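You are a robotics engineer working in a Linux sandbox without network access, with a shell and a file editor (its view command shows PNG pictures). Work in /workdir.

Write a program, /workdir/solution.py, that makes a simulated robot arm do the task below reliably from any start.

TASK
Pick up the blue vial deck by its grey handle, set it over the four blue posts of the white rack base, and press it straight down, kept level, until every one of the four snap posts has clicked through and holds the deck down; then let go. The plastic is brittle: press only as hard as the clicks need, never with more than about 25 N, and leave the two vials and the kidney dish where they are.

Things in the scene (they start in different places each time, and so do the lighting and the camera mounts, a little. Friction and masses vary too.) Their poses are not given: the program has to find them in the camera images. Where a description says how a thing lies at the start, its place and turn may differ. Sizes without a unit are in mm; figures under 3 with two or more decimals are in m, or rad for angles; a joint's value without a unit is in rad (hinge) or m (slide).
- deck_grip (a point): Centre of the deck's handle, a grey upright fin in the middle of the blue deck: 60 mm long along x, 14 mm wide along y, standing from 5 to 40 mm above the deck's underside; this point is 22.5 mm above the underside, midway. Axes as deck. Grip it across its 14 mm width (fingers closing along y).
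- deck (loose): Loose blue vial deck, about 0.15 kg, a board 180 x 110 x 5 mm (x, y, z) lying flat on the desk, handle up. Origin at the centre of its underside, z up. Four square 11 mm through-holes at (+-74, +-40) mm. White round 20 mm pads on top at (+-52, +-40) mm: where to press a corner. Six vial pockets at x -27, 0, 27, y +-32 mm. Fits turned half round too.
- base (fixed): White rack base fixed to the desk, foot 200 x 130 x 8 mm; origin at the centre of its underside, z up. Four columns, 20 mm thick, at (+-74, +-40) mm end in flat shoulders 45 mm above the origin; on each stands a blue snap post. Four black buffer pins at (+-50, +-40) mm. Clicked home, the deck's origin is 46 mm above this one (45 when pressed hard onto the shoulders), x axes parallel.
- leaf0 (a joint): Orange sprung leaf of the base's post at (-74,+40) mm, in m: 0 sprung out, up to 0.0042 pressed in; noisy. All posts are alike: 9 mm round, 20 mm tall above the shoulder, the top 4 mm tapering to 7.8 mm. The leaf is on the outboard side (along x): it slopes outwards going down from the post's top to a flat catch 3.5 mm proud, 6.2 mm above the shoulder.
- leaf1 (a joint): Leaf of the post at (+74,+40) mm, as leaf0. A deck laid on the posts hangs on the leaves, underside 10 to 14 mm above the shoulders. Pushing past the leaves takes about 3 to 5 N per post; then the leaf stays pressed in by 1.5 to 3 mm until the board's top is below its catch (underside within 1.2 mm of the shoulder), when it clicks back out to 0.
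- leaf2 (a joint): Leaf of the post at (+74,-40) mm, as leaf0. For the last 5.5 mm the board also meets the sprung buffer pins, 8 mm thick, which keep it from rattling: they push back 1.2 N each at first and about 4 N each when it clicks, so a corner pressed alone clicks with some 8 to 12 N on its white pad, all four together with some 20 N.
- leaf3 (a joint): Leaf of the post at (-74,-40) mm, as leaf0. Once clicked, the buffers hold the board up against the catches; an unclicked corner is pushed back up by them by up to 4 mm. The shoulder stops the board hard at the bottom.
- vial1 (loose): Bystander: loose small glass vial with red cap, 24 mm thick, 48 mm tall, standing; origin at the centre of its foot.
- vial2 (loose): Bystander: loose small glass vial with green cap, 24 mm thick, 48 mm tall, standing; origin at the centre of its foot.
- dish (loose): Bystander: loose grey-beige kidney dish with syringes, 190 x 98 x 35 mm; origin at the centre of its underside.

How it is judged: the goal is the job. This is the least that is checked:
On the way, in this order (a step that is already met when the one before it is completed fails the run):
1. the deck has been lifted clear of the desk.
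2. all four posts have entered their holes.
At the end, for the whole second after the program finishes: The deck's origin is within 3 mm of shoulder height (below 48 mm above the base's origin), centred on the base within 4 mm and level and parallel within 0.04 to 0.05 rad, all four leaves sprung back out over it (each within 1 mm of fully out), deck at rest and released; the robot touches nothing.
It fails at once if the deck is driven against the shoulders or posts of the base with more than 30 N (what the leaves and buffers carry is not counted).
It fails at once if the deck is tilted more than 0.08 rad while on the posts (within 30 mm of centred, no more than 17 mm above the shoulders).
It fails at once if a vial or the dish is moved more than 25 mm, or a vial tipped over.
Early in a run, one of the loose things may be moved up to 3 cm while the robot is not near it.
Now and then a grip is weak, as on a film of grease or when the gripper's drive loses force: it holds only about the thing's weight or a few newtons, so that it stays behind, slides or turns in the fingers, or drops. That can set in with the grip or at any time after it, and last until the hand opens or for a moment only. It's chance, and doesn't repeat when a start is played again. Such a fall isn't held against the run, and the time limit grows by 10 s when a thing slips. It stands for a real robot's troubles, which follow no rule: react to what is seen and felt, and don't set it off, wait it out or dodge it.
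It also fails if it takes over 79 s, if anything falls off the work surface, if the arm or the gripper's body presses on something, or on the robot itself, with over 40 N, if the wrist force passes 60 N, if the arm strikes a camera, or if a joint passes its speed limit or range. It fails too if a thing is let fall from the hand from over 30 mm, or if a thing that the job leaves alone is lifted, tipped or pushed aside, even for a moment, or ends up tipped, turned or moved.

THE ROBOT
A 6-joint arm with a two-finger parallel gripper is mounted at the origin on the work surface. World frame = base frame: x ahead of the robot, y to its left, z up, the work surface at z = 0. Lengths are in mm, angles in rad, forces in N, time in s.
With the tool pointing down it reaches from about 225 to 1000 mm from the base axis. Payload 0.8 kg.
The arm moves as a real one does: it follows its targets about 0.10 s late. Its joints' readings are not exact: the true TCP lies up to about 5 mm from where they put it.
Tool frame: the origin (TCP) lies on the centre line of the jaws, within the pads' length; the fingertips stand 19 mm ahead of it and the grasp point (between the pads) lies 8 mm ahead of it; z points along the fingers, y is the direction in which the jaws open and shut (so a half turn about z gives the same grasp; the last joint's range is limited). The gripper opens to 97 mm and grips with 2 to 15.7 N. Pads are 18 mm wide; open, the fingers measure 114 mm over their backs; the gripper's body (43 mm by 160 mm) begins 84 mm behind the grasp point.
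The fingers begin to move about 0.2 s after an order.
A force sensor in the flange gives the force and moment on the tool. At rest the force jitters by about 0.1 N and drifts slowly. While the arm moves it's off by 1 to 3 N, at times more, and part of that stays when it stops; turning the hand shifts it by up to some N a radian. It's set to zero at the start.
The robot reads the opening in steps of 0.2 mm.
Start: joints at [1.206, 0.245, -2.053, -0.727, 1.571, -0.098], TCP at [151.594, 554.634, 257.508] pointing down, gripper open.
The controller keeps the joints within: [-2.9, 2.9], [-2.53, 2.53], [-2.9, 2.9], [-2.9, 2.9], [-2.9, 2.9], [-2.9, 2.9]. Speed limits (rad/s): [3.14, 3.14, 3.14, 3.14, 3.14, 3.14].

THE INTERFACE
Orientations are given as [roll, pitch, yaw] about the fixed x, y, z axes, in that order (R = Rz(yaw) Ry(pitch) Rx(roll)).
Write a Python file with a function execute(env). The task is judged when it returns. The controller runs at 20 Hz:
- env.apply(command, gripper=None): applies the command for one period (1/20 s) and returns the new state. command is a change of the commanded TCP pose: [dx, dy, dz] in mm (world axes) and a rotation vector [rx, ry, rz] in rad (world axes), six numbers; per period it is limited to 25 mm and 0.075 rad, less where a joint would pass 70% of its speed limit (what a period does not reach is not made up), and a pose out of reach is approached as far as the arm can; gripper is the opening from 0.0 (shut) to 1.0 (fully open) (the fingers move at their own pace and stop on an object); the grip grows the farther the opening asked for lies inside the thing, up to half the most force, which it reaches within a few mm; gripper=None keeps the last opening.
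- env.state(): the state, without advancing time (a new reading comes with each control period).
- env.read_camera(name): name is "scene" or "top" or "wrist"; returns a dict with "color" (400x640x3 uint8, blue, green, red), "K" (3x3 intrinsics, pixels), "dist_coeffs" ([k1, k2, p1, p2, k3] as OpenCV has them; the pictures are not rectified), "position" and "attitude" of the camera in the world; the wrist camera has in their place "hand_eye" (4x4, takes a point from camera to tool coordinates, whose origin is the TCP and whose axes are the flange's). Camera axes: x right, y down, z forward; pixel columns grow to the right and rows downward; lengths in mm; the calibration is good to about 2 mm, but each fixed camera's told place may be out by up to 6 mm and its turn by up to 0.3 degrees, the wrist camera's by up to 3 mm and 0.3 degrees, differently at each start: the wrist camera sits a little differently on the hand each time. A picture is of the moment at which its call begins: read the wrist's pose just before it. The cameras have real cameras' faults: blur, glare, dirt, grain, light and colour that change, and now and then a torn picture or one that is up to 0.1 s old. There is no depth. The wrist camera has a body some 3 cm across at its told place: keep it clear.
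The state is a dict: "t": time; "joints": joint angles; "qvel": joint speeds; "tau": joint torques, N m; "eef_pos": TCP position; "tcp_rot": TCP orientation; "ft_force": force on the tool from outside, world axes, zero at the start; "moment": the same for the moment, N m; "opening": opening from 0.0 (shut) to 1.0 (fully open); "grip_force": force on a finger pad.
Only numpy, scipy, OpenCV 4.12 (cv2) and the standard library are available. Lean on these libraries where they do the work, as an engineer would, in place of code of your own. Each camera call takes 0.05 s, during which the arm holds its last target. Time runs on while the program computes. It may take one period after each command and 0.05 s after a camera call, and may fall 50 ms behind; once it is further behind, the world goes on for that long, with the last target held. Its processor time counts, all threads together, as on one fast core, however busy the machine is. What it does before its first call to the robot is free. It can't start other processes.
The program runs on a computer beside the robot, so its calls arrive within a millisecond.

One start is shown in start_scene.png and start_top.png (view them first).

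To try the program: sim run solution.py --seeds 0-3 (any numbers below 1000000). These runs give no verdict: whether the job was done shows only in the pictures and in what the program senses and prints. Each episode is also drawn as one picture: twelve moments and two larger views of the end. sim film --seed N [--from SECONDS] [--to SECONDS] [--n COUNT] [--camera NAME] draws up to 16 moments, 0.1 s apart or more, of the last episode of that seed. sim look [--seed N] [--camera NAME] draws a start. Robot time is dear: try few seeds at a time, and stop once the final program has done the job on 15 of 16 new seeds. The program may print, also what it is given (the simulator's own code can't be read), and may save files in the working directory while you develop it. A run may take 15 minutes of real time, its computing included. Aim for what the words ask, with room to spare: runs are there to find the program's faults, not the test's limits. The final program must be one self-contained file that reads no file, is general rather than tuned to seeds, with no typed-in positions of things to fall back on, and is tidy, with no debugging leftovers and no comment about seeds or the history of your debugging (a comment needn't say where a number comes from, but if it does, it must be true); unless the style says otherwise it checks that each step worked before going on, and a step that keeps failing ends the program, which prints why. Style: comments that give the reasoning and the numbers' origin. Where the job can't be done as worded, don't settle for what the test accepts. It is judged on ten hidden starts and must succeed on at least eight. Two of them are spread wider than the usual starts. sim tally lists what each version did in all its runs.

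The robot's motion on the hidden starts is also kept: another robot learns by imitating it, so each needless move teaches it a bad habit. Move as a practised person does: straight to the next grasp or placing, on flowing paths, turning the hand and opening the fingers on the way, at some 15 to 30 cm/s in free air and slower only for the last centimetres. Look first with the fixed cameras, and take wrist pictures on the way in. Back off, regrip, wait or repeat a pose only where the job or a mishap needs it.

View /workdir/start_scene.png

View /workdir/start_top.png

```bash
cd /workdir; ls -la; sim --help; sim run --help; sim film --help; sim look --help; nproc; python3 -V
```

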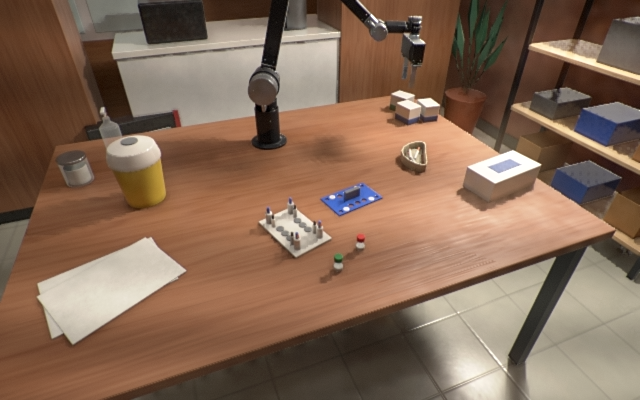

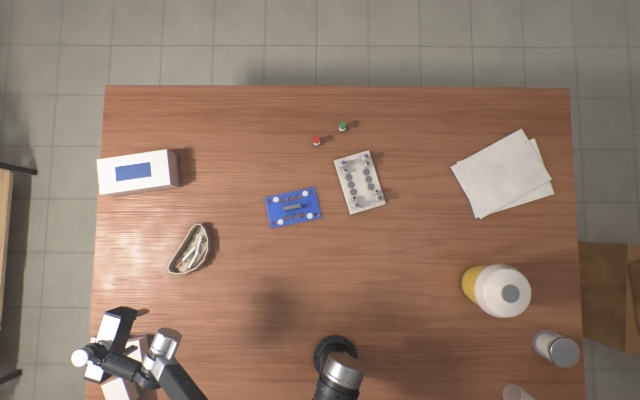

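```text
total 624
drwxr-xr-x  3 agent agent   4096 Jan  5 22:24 .
drwxr-xr-x 23 root  root    4096 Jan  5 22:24 ..
drwxr-xr-x  2 agent agent   4096 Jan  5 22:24 pics
-rw-r--r--  1 agent agent 335076 Jan  1  1970 start_scene.png
-rw-r--r--  1 agent agent 287365 Jan  1  1970 start_top.png
usage: sim [-h] {run,look,film,tally} ...

positional arguments:
  {run,look,film,tally}

options:
  -h, --help            show this help message and exit
usage: sim run [-h] [--seeds SEEDS] [--film] program

positional arguments:
  program

options:
  -h, --help     show this help message and exit
  --seeds SEEDS
  --film
usage: sim film [-h] [--seed SEED] [--from START] [--to STOP] [--n N]
                [--camera CAMERA]

options:
  -h, --help       show this help message and exit
  --seed SEED
  --from START
  --to STOP
  --n N
  --camera CAMERA
usage: sim look [-h] [--seed SEED] [--camera CAMERA]

options:
  -h, --help       show this help message and exit
  --seed SEED
  --camera CAMERA
4
Python 3.13.15
```

```bash
cd /workdir; mkdir -p d; cat > probe0.py <<'E'
import numpy as np, pickle, time, os
def execute(env):
    s=env.state()
    o={n:env.read_camera(n) for n in ("scene","top","wrist")}
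    o['s']=s
    k=len([f for f in os.listdir('/workdir/d') if f.startswith('p0')])
    pickle.dump(o,open(f'/workdir/d/p0_{time.time_ns()}.pkl','wb'))
    print(s)
    for n in ("scene","top","wrist"):
        print(n,{k:v for k,v in o[n].items() if k!='color'})
E
time sim run probe0.py --seeds 0-1; ls d pics; for i in 1 2 3 4 5 6; do sim look --seed $i --camera top; done; sim tally
```

```text
seed 0: ran (1.45 s)
  peaks (forces smoothed over 0.04 s; joint_speed as a share of its limit): {'wrist_N': 0.02, 'joint_speed': 0.0}
  printed:
    {'t': 0.0, 'joints': array([ 1.20559561,  0.24579617, -2.05321514, -0.72615915,  1.57080052,
           -0.09841165]), 'qvel': array([ 0.00074383, -0.0002637 , -0.00156756, -0.00028247, -0.00122257,
            0.00021666]), 'tau': array([ 1.48620228e-02, -1.85046090e+01,  7.95474902e+00, -1.50532275e+00,
           -3.90148166e-03,  8.06599125e-03]), 'eef_pos': array([151.42982231, 554.19704207, 256.73441689]), 'tcp_rot': array([-3.14138649e+00,  2.04548293e-03,  1.30400746e+00]), 'ft_force': array([0., 0., 0.]), 'moment': array([-2.80681087e-05, -3.94927256e-04,  2.38895604e-04]), 'grip_force': 0.0, 'opening': 1.000890637945319}
    scene {'K': array([[391.97,   0.  , 324.31],
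           [  0.  , 391.51, 203.04],
           [  0.  ,   0.  ,   1.  ]]), 'dist_coeffs': array([-5.293e-02,  5.821e-02,  7.000e-05,  2.400e-04, -1.911e-02]), 'position': array([1468.69637661, -327.23402098,  769.71738587]), 'attitude': array([-2.19768587, -0.00455882,  1.18023524])}
    top {'K': array([[363.08333333,   0.        , 323.55      ],
           [  0.        , 362.63333333, 200.54166667],
           [  0.        ,   0.        ,   1.        ]]), 'dist_coeffs': array([-0.05472,  0.05893, -0.00073,  0.0007 , -0.01938]), 'position': array([ 433.91606038,   45.03717599, 1246.53579472]), 'attitude': array([-3.04100514e+00, -1.80717240e-03, -1.57814000e+00])}
    wrist {'K': array([[363.63333333,   0.        , 322.58333333],
           [  0.        , 363.13333333, 201.20833333],
           [  0.        ,   0.        ,   1.        ]]), 'dist_coeffs': array([-0.05506,  0.06144, -0.00035,  0.00123, -0.02112]), 'hand_eye': array([[-7.07392887e-04, -9.59084570e-01, -2.83118857e-01,
             7.72670260e+01],
           [ 9.99999465e-01, -8.92239546e-04,  5.23951937e-04,
            -8.17473645e+00],
           [-7.55124059e-04, -2.83118334e-01,  9.59084688e-01,
            -1.33893477e+02],
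           [ 0.00000000e+00,  0.00000000e+00,  0.00000000e+00,
             1.00000000e+00]])}
seed 1: ran (1.45 s)
  peaks (forces smoothed over 0.04 s; joint_speed as a share of its limit): {'wrist_N': 0.02, 'joint_speed': 0.0}
  printed:
    {'t': 0.0, 'joints': array([ 1.20560093,  0.24580105, -2.05322257, -0.72616445,  1.57080202,
           -0.09839757]), 'qvel': array([-0.00015175,  0.00036762, -0.00137655,  0.00020263,  0.00126955,
            0.00134667]), 'tau': array([ 1.92146545e-02, -1.85309294e+01,  7.96468324e+00, -1.50234194e+00,
            1.82785603e-02,  1.87287483e-02]), 'eef_pos': array([151.42575473, 554.19573352, 256.72904975]), 'tcp_rot': array([-3.14138434e+00,  2.05230707e-03,  1.30399871e+00]), 'ft_force': array([0., 0., 0.]), 'moment': array([0.00457743, 0.00305144, 0.00172483]), 'grip_force': 0.0, 'opening': 1.000890637945319}
    scene {'K': array([[391.97,   0.  , 324.31],
           [  0.  , 391.51, 203.04],
           [  0.  ,   0.  ,   1.  ]]), 'dist_coeffs': array([-5.293e-02,  5.821e-02,  7.000e-05,  2.400e-04, -1.911e-02]), 'position': array([1471.89826579, -350.90425799,  732.90137519]), 'attitude': array([-2.17112376, -0.00673897,  1.15708   ])}
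    top {'K': array([[363.08333333,   0.        , 323.55      ],
           [  0.        , 362.63333333, 200.54166667],
           [  0.        ,   0.        ,   1.        ]]), 'dist_coeffs': array([-0.05472,  0.05893, -0.00073,  0.0007 , -0.01938]), 'position': array([ 415.52116588,   55.29104761, 1268.24753377]), 'attitude': array([-3.03308982e+00,  2.02180677e-03, -1.59121873e+00])}
    wrist {'K': array([[363.63333333,   0.        , 322.58333333],
           [  0.        , 363.13333333, 201.20833333],
           [  0.        ,   0.        ,   1.        ]]), 'dist_coeffs': array([-0.05506,  0.06144, -0.00035,  0.00123, -0.02112]), 'hand_eye': array([[-7.07392887e-04, -9.59084570e-01, -2.83118857e-01,
             7.72670335e+01],
           [ 9.99999465e-01, -8.92239546e-04,  5.23951937e-04,
            -8.17420803e+00],
           [-7.55124059e-04, -2.83118334e-01,  9.59084688e-01,
            -1.33895134e+02],
           [ 0.00000000e+00,  0.00000000e+00,  0.00000000e+00,
             1.00000000e+00]])}
2 run
d:
p0_1799187990507563460.pkl
p0_1799187990512205543.pkl

pics:
picture: /workdir/pics/look_1.png
picture: /workdir/pics/look_2.png
picture: /workdir/pics/look_3.png
picture: /workdir/pics/look_4.png
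picture: /workdir/pics/look_5.png
picture: /workdir/pics/look_6.png
version 1, probe0.py: 2 runs, on seeds 0-1; peak wrist force 0 N, highest fall 0 mm, largest shift of a thing to be left alone 0 mm
The program as it stands hasn't run.

real	0m2.697s
user	0m0.017s
sys	0m0.009s
```

```bash
cd /workdir; for i in 7 8 9 10 11 12; do sim look --seed $i --camera top; done; python3 -c "
import cv2,numpy as np
I=[cv2.imread(f'pics/look_{i}.png') for i in range(1,13)]
print(I[0].shape)
cv2.imwrite('d/m.png',np.vstack([np.hstack(I[i:i+3]) for i in (0,3,6,9)]))
a=cv2.imread('start_top.png')[110:250,240:420];b=cv2.imread('start_scene.png')[160:300,230:410]
cv2.imwrite('d/z.png',cv2.resize(np.hstack([a,b]),None,fx=5,fy=5,interpolation=cv2.INTER_CUBIC))
"
```

View /workdir/d/m.png

View /workdir/d/z.png

```text
picture: /workdir/pics/look_7.png
picture: /workdir/pics/look_8.png
picture: /workdir/pics/look_9.png
picture: /workdir/pics/look_10.png
picture: /workdir/pics/look_11.png
picture: /workdir/pics/look_12.png
(400, 640, 3)
```

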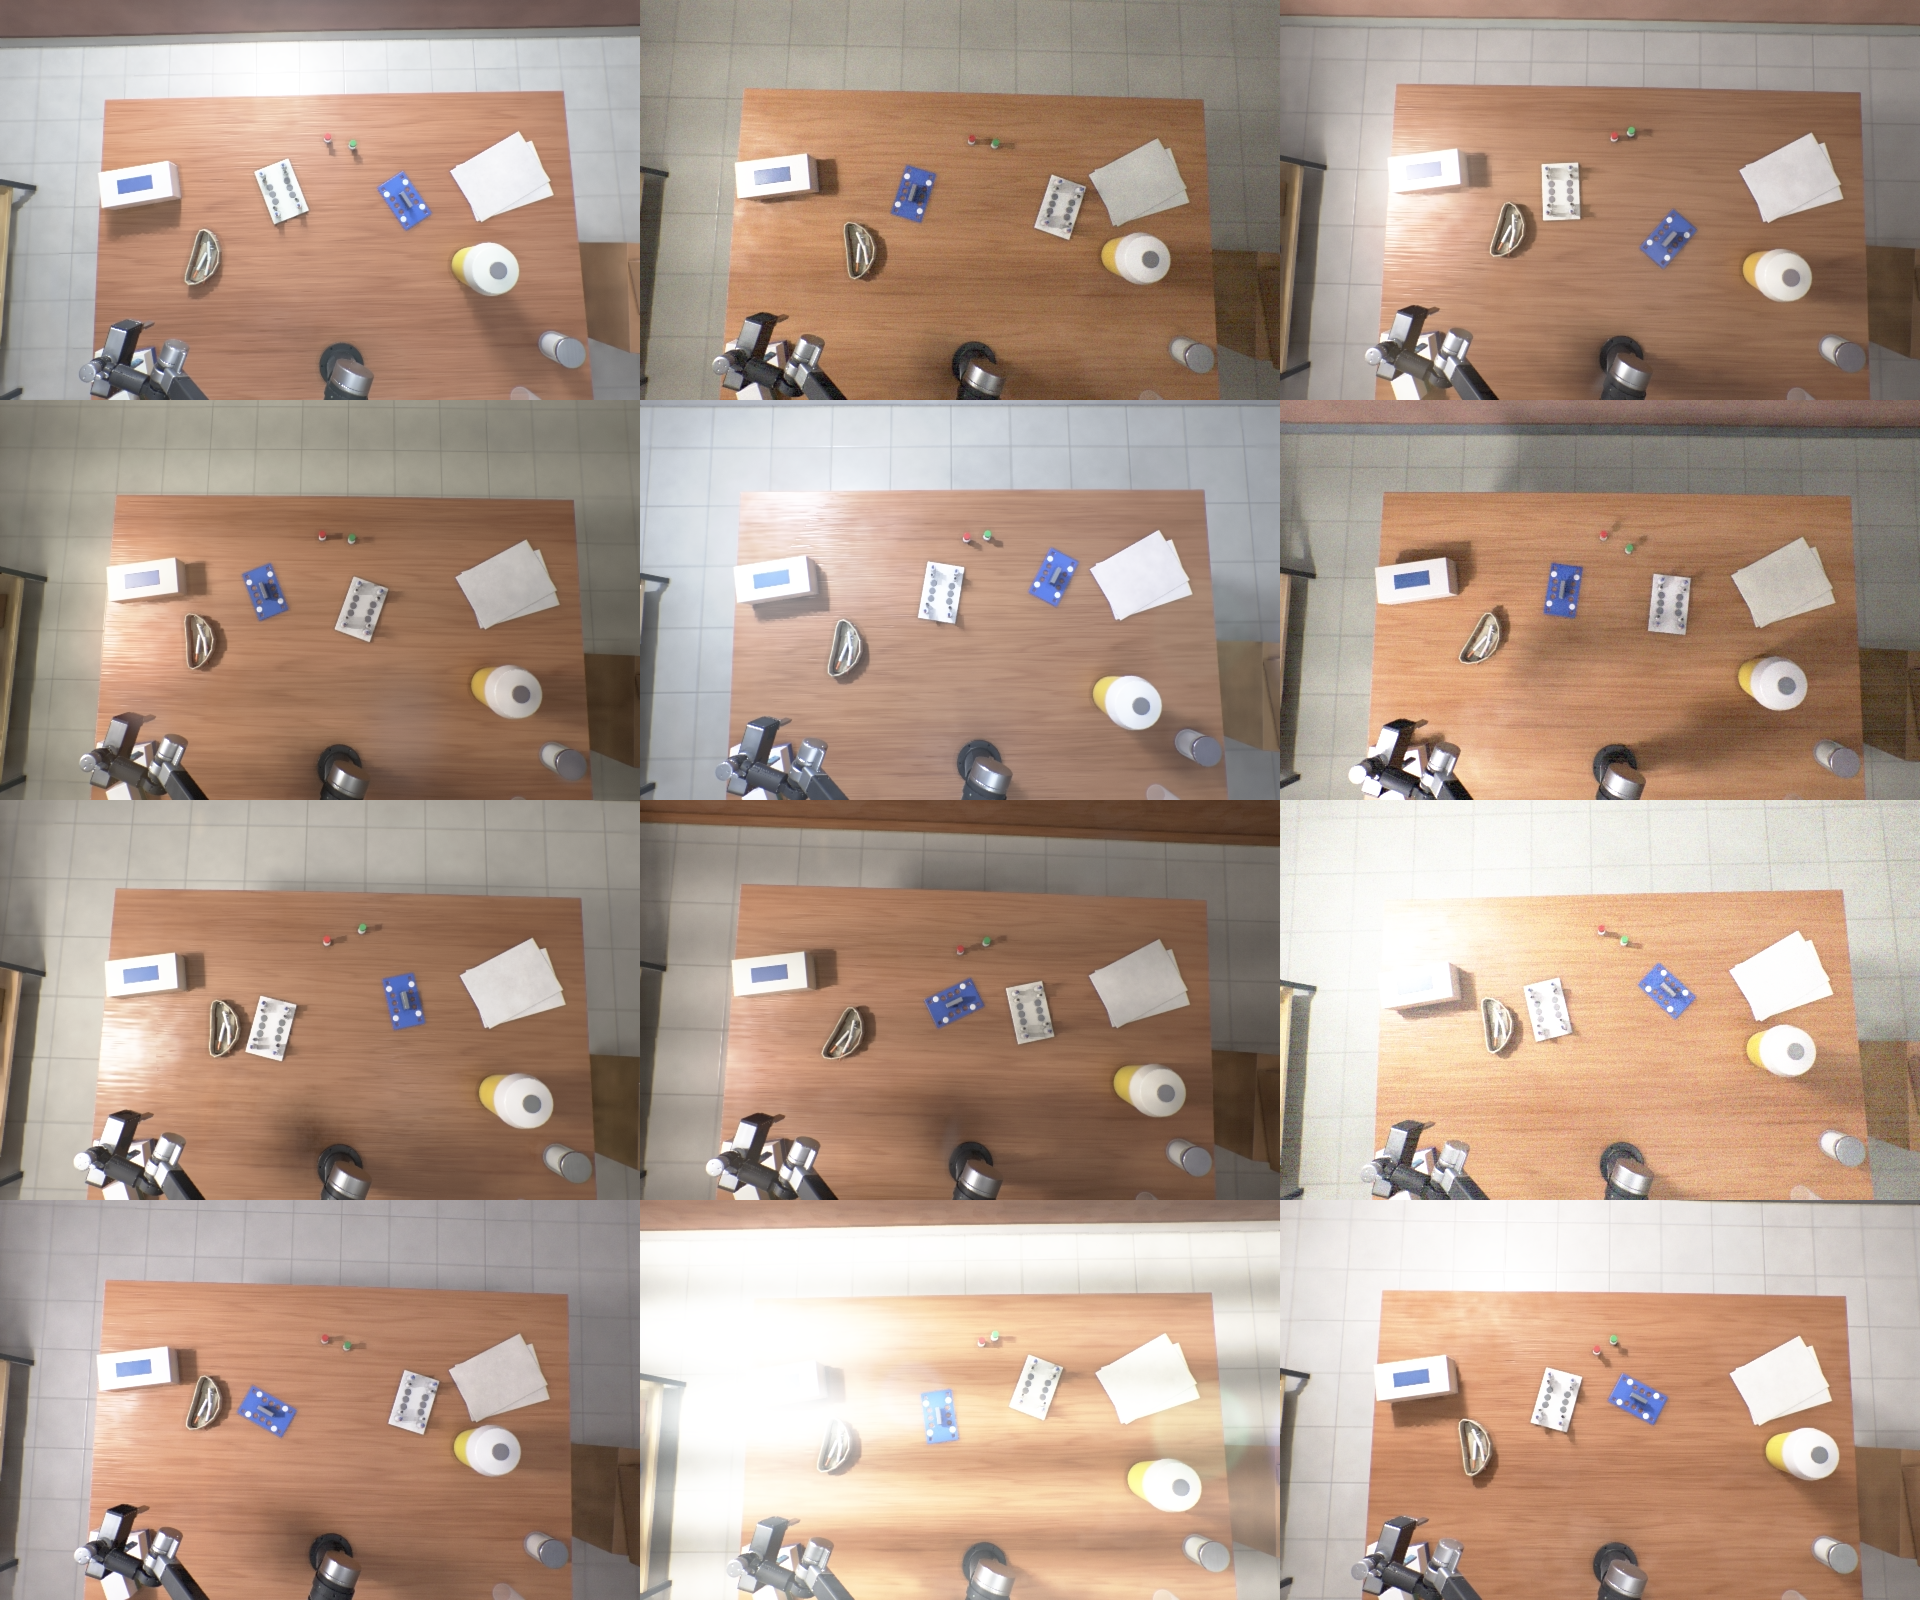

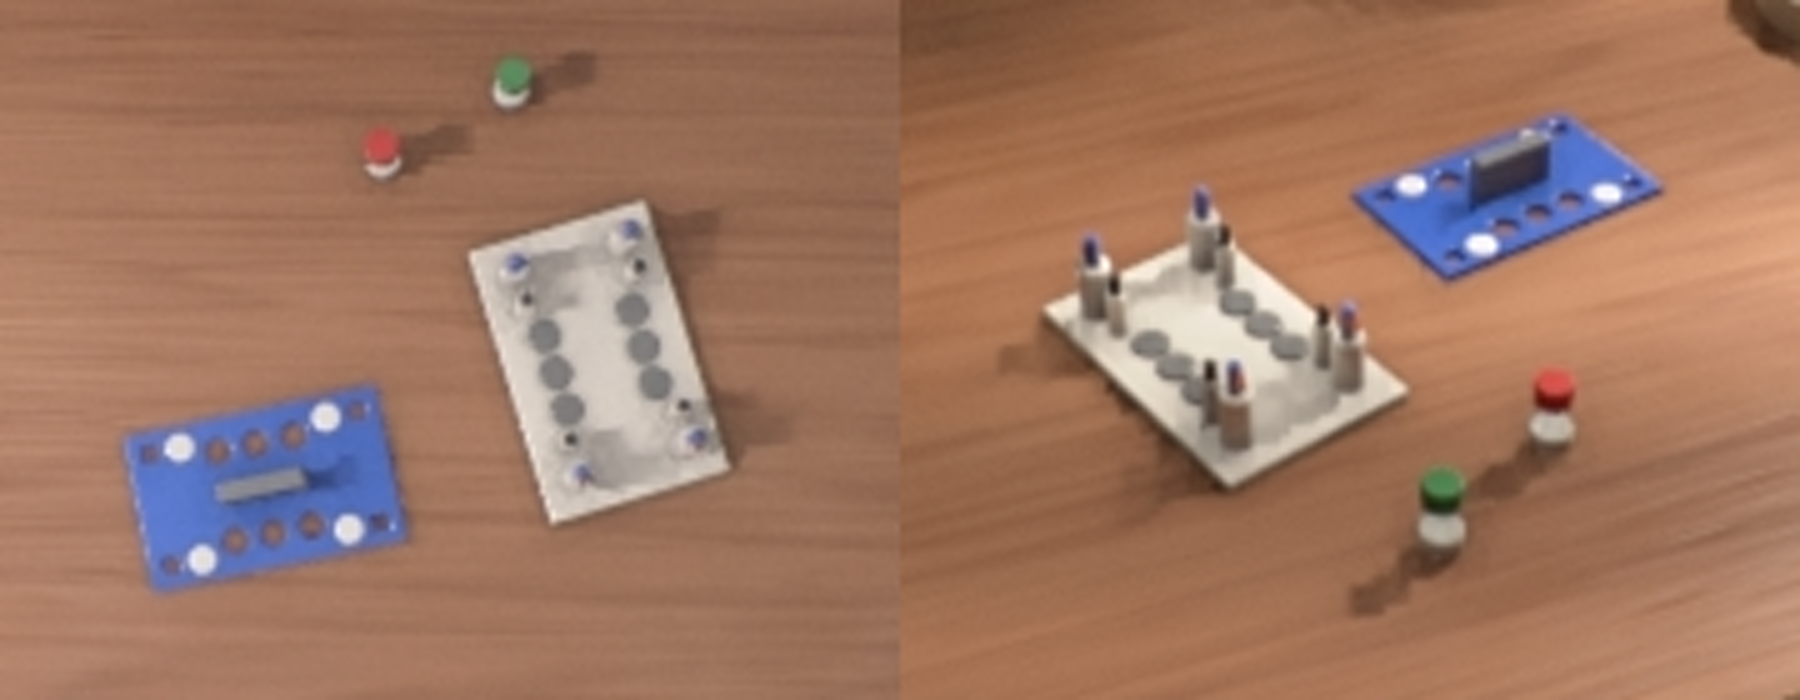

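```bash
cd /workdir; cat > probe1.py <<'E'
import numpy as np, pickle, time, cv2
from scipy.spatial.transform import Rotation as Rot
def proj(P,c):
    R=Rot.from_euler('xyz',c['attitude']).as_matrix()
    return cv2.projectPoints((P-c['position'])@R,np.zeros(3),np.zeros(3),c['K'],c['dist_coeffs'])[0].reshape(-1,2)
def templ(kind,a,cell=4,n=30):
    g=np.arange(-2*n,2*n+2)*cell/2-cell/4
    X,Y=np.meshgrid(g,g,indexing='ij');x=abs(X*np.cos(a)+Y*np.sin(a));y=abs(-X*np.sin(a)+Y*np.cos(a))
    if kind=='deck':
        t=((x<90)&(y<55))*1.
        t[(x<30)&(y<7)]=.3;t[np.hypot(x-52,y-40)<10]=.3
        for k in(0,27):t[np.hypot(x-k,y-32)<8]=0
    else:
        t=((x<100)&(y<65))*1.
        for k in(0,27):t[np.hypot(x-k,y-36)<12]=.2
        t[np.hypot(x-50,y-40)<8]=.5;t[np.hypot(x-74,y-40)<10]=.7
    return cv2.resize(t.astype('f4'),None,fx=.5,fy=.5,interpolation=cv2.INTER_AREA)
def find(c,kind):
    X,Y=np.meshgrid(np.arange(100,950,4.),np.arange(-600,600,4.),indexing='ij')
    uv=proj(np.c_[X.ravel(),Y.ravel(),X.ravel()*0+7],c).astype('f4').reshape(*X.shape,2)
    o=cv2.remap(c['color'],uv,None,1).astype('f4')
    f=o[...,0]-o[...,2] if kind=='deck' else o[...,0]
    b=[]
    for a in np.arange(-90,90,3)*np.pi/180:
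        m=cv2.matchTemplate(f,templ(kind,a),cv2.TM_CCOEFF_NORMED);i,j=np.unravel_index(m.argmax(),m.shape)
        b.append((m.max(),X[i+30,0],Y[0,j+30],a))
    return max(b)
def execute(env):
    c=env.read_camera('top');d=find(c,'deck');b=find(c,'base');print(d,b)
    s=env.state();cur=np.r_[s['eef_pos'],s['tcp_rot'][2]];L=[];S=[]
    def go(t,T,g=None,pic=True):
        nonlocal cur
        a=cur.copy();n=int(T*20)
        for i in range(1,n+1):
            u=i/n;p=a+(np.array(t)-a)*(10*u**3-15*u**4+6*u**5);e=p-cur;cur=p
            S.append((cur,env.apply([*e[:3],0,0,e[3]],g)))
        for i in range(8):S.append((cur,env.apply([0]*6)))
        s=env.state();L.append((s,env.read_camera('wrist')));print(np.round(cur,1),s['eef_pos'].round(1),s['tcp_rot'].round(4),s['ft_force'].round(1),s['opening']*97,s['grip_force'])
    go([b[1],b[2]+120,160,b[3]],2.5,.4)
    go([b[1],b[2],110,b[3]],1)
    go([d[1],d[2],150,d[3]],1.5)
    go([d[1],d[2],70,d[3]],.8)
    go([d[1],d[2],31,d[3]],.8)
    go([d[1],d[2],31,d[3]],.6,0)
    go([d[1],d[2],115,d[3]],.8)
    go([b[1],b[2]+120,115,b[3]],1.5)
    go([b[1],b[2]+50,115,b[3]],.8)
    go([b[1],b[2],105,b[3]],.8)
    pickle.dump((L,S,d,b),open(f'/workdir/d/p1.pkl','wb'))
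E
sim run probe1.py --seeds 0; python3 -c "
import cv2,numpy as np,pickle
L=pickle.load(open('d/p1.pkl','rb'))[0]
I=[l[1]['color'] for l in L];del I[4]
cv2.imwrite('d/m.png',np.vstack([np.hstack(I[i:i+3]) for i in (0,3,6)]))
cv2.imwrite('d/z.png',cv2.resize(np.vstack([I[1],I[8]]),None,fx=2.5,fy=2.5,interpolation=cv2.INTER_CUBIC))
"
```

View /workdir/d/m.png

View /workdir/d/z.png

```text
seed 0: ran (17.09 s, 0.14 s of it while the program computed)
  peaks (forces smoothed over 0.04 s; joint_speed as a share of its limit): {'wrist_N': 0.79, 'joint_speed': 0.37}
  printed:
    (np.float32(0.899475), np.float64(560.0), np.float64(116.0), np.float64(1.4660765716752369)) (np.float32(0.91888154), np.float64(572.0), np.float64(-232.0), np.float64(-0.3665191429188092))
    [ 5.72e+02 -1.12e+02  1.60e+02 -4.00e-01] [548.  -73.1 166.4] [-3.1416e+00 -1.0000e-04 -3.6610e-01] [  8.4 -13.1  -0.3] 38.757808616404304 0.0
    [ 5.72e+02 -2.32e+02  1.10e+02 -4.00e-01] [ 547.9 -193.7  116.1] [-3.1416e+00  4.0000e-04 -3.6700e-01] [  8.3 -13.3  -0.3] 38.757808616404304 0.0
    [560.  116.  150.    1.5] [536.1 154.1 156. ] [-3.1414e+00  1.0000e-04  1.1293e+00] [ 1.6 -0.4 -0.4] 38.757808616404304 0.0
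    [560.  116.   70.    1.5] [536.7 154.8  77.3] [ 3.1398e+00 -1.3000e-03  1.1303e+00] [ 2.   0.2 -0.2] 38.757808616404304 0.0
    [560.  116.   31.    1.5] [535.5 154.5  36.7] [-3.1404e+00  8.0000e-04  1.1303e+00] [ 1.5 -0.4  0.1] 38.757808616404304 0.0
    [560.  116.   31.    1.5] [535.5 154.5  36.7] [-3.1404e+00  9.0000e-04  1.1303e+00] [ 1.3 -0.6  0.2] 0.5756110190555096 0.0
    [560.  116.  115.    1.5] [535.8 154.6 121.2] [-3.1413e+00  2.0000e-04  1.1303e+00] [ 1.  -0.6 -1.2] 0.5756110190555096 0.0
    [ 5.72e+02 -1.12e+02  1.15e+02 -4.00e-01] [548.1 -73.  121.6] [-3.1415e+00 -4.0000e-04 -3.6560e-01] [  8.2 -13.6  -0.1] 0.5756110190555096 0.0
    [ 5.72e+02 -1.82e+02  1.15e+02 -4.00e-01] [ 548.  -143.9  121.2] [-3.1416e+00  1.0000e-04 -3.6730e-01] [  8.1 -13.3  -0.1] 0.5756110190555096 0.0
    [ 5.72e+02 -2.32e+02  1.05e+02 -4.00e-01] [ 547.9 -193.7  111.1] [-3.1416e+00  4.0000e-04 -3.6700e-01] [  8.2 -13.5  -0.5] 0.5756110190555096 0.0
seed 0 drawn, picture: /workdir/pics/film_3_0.png
1 run
```

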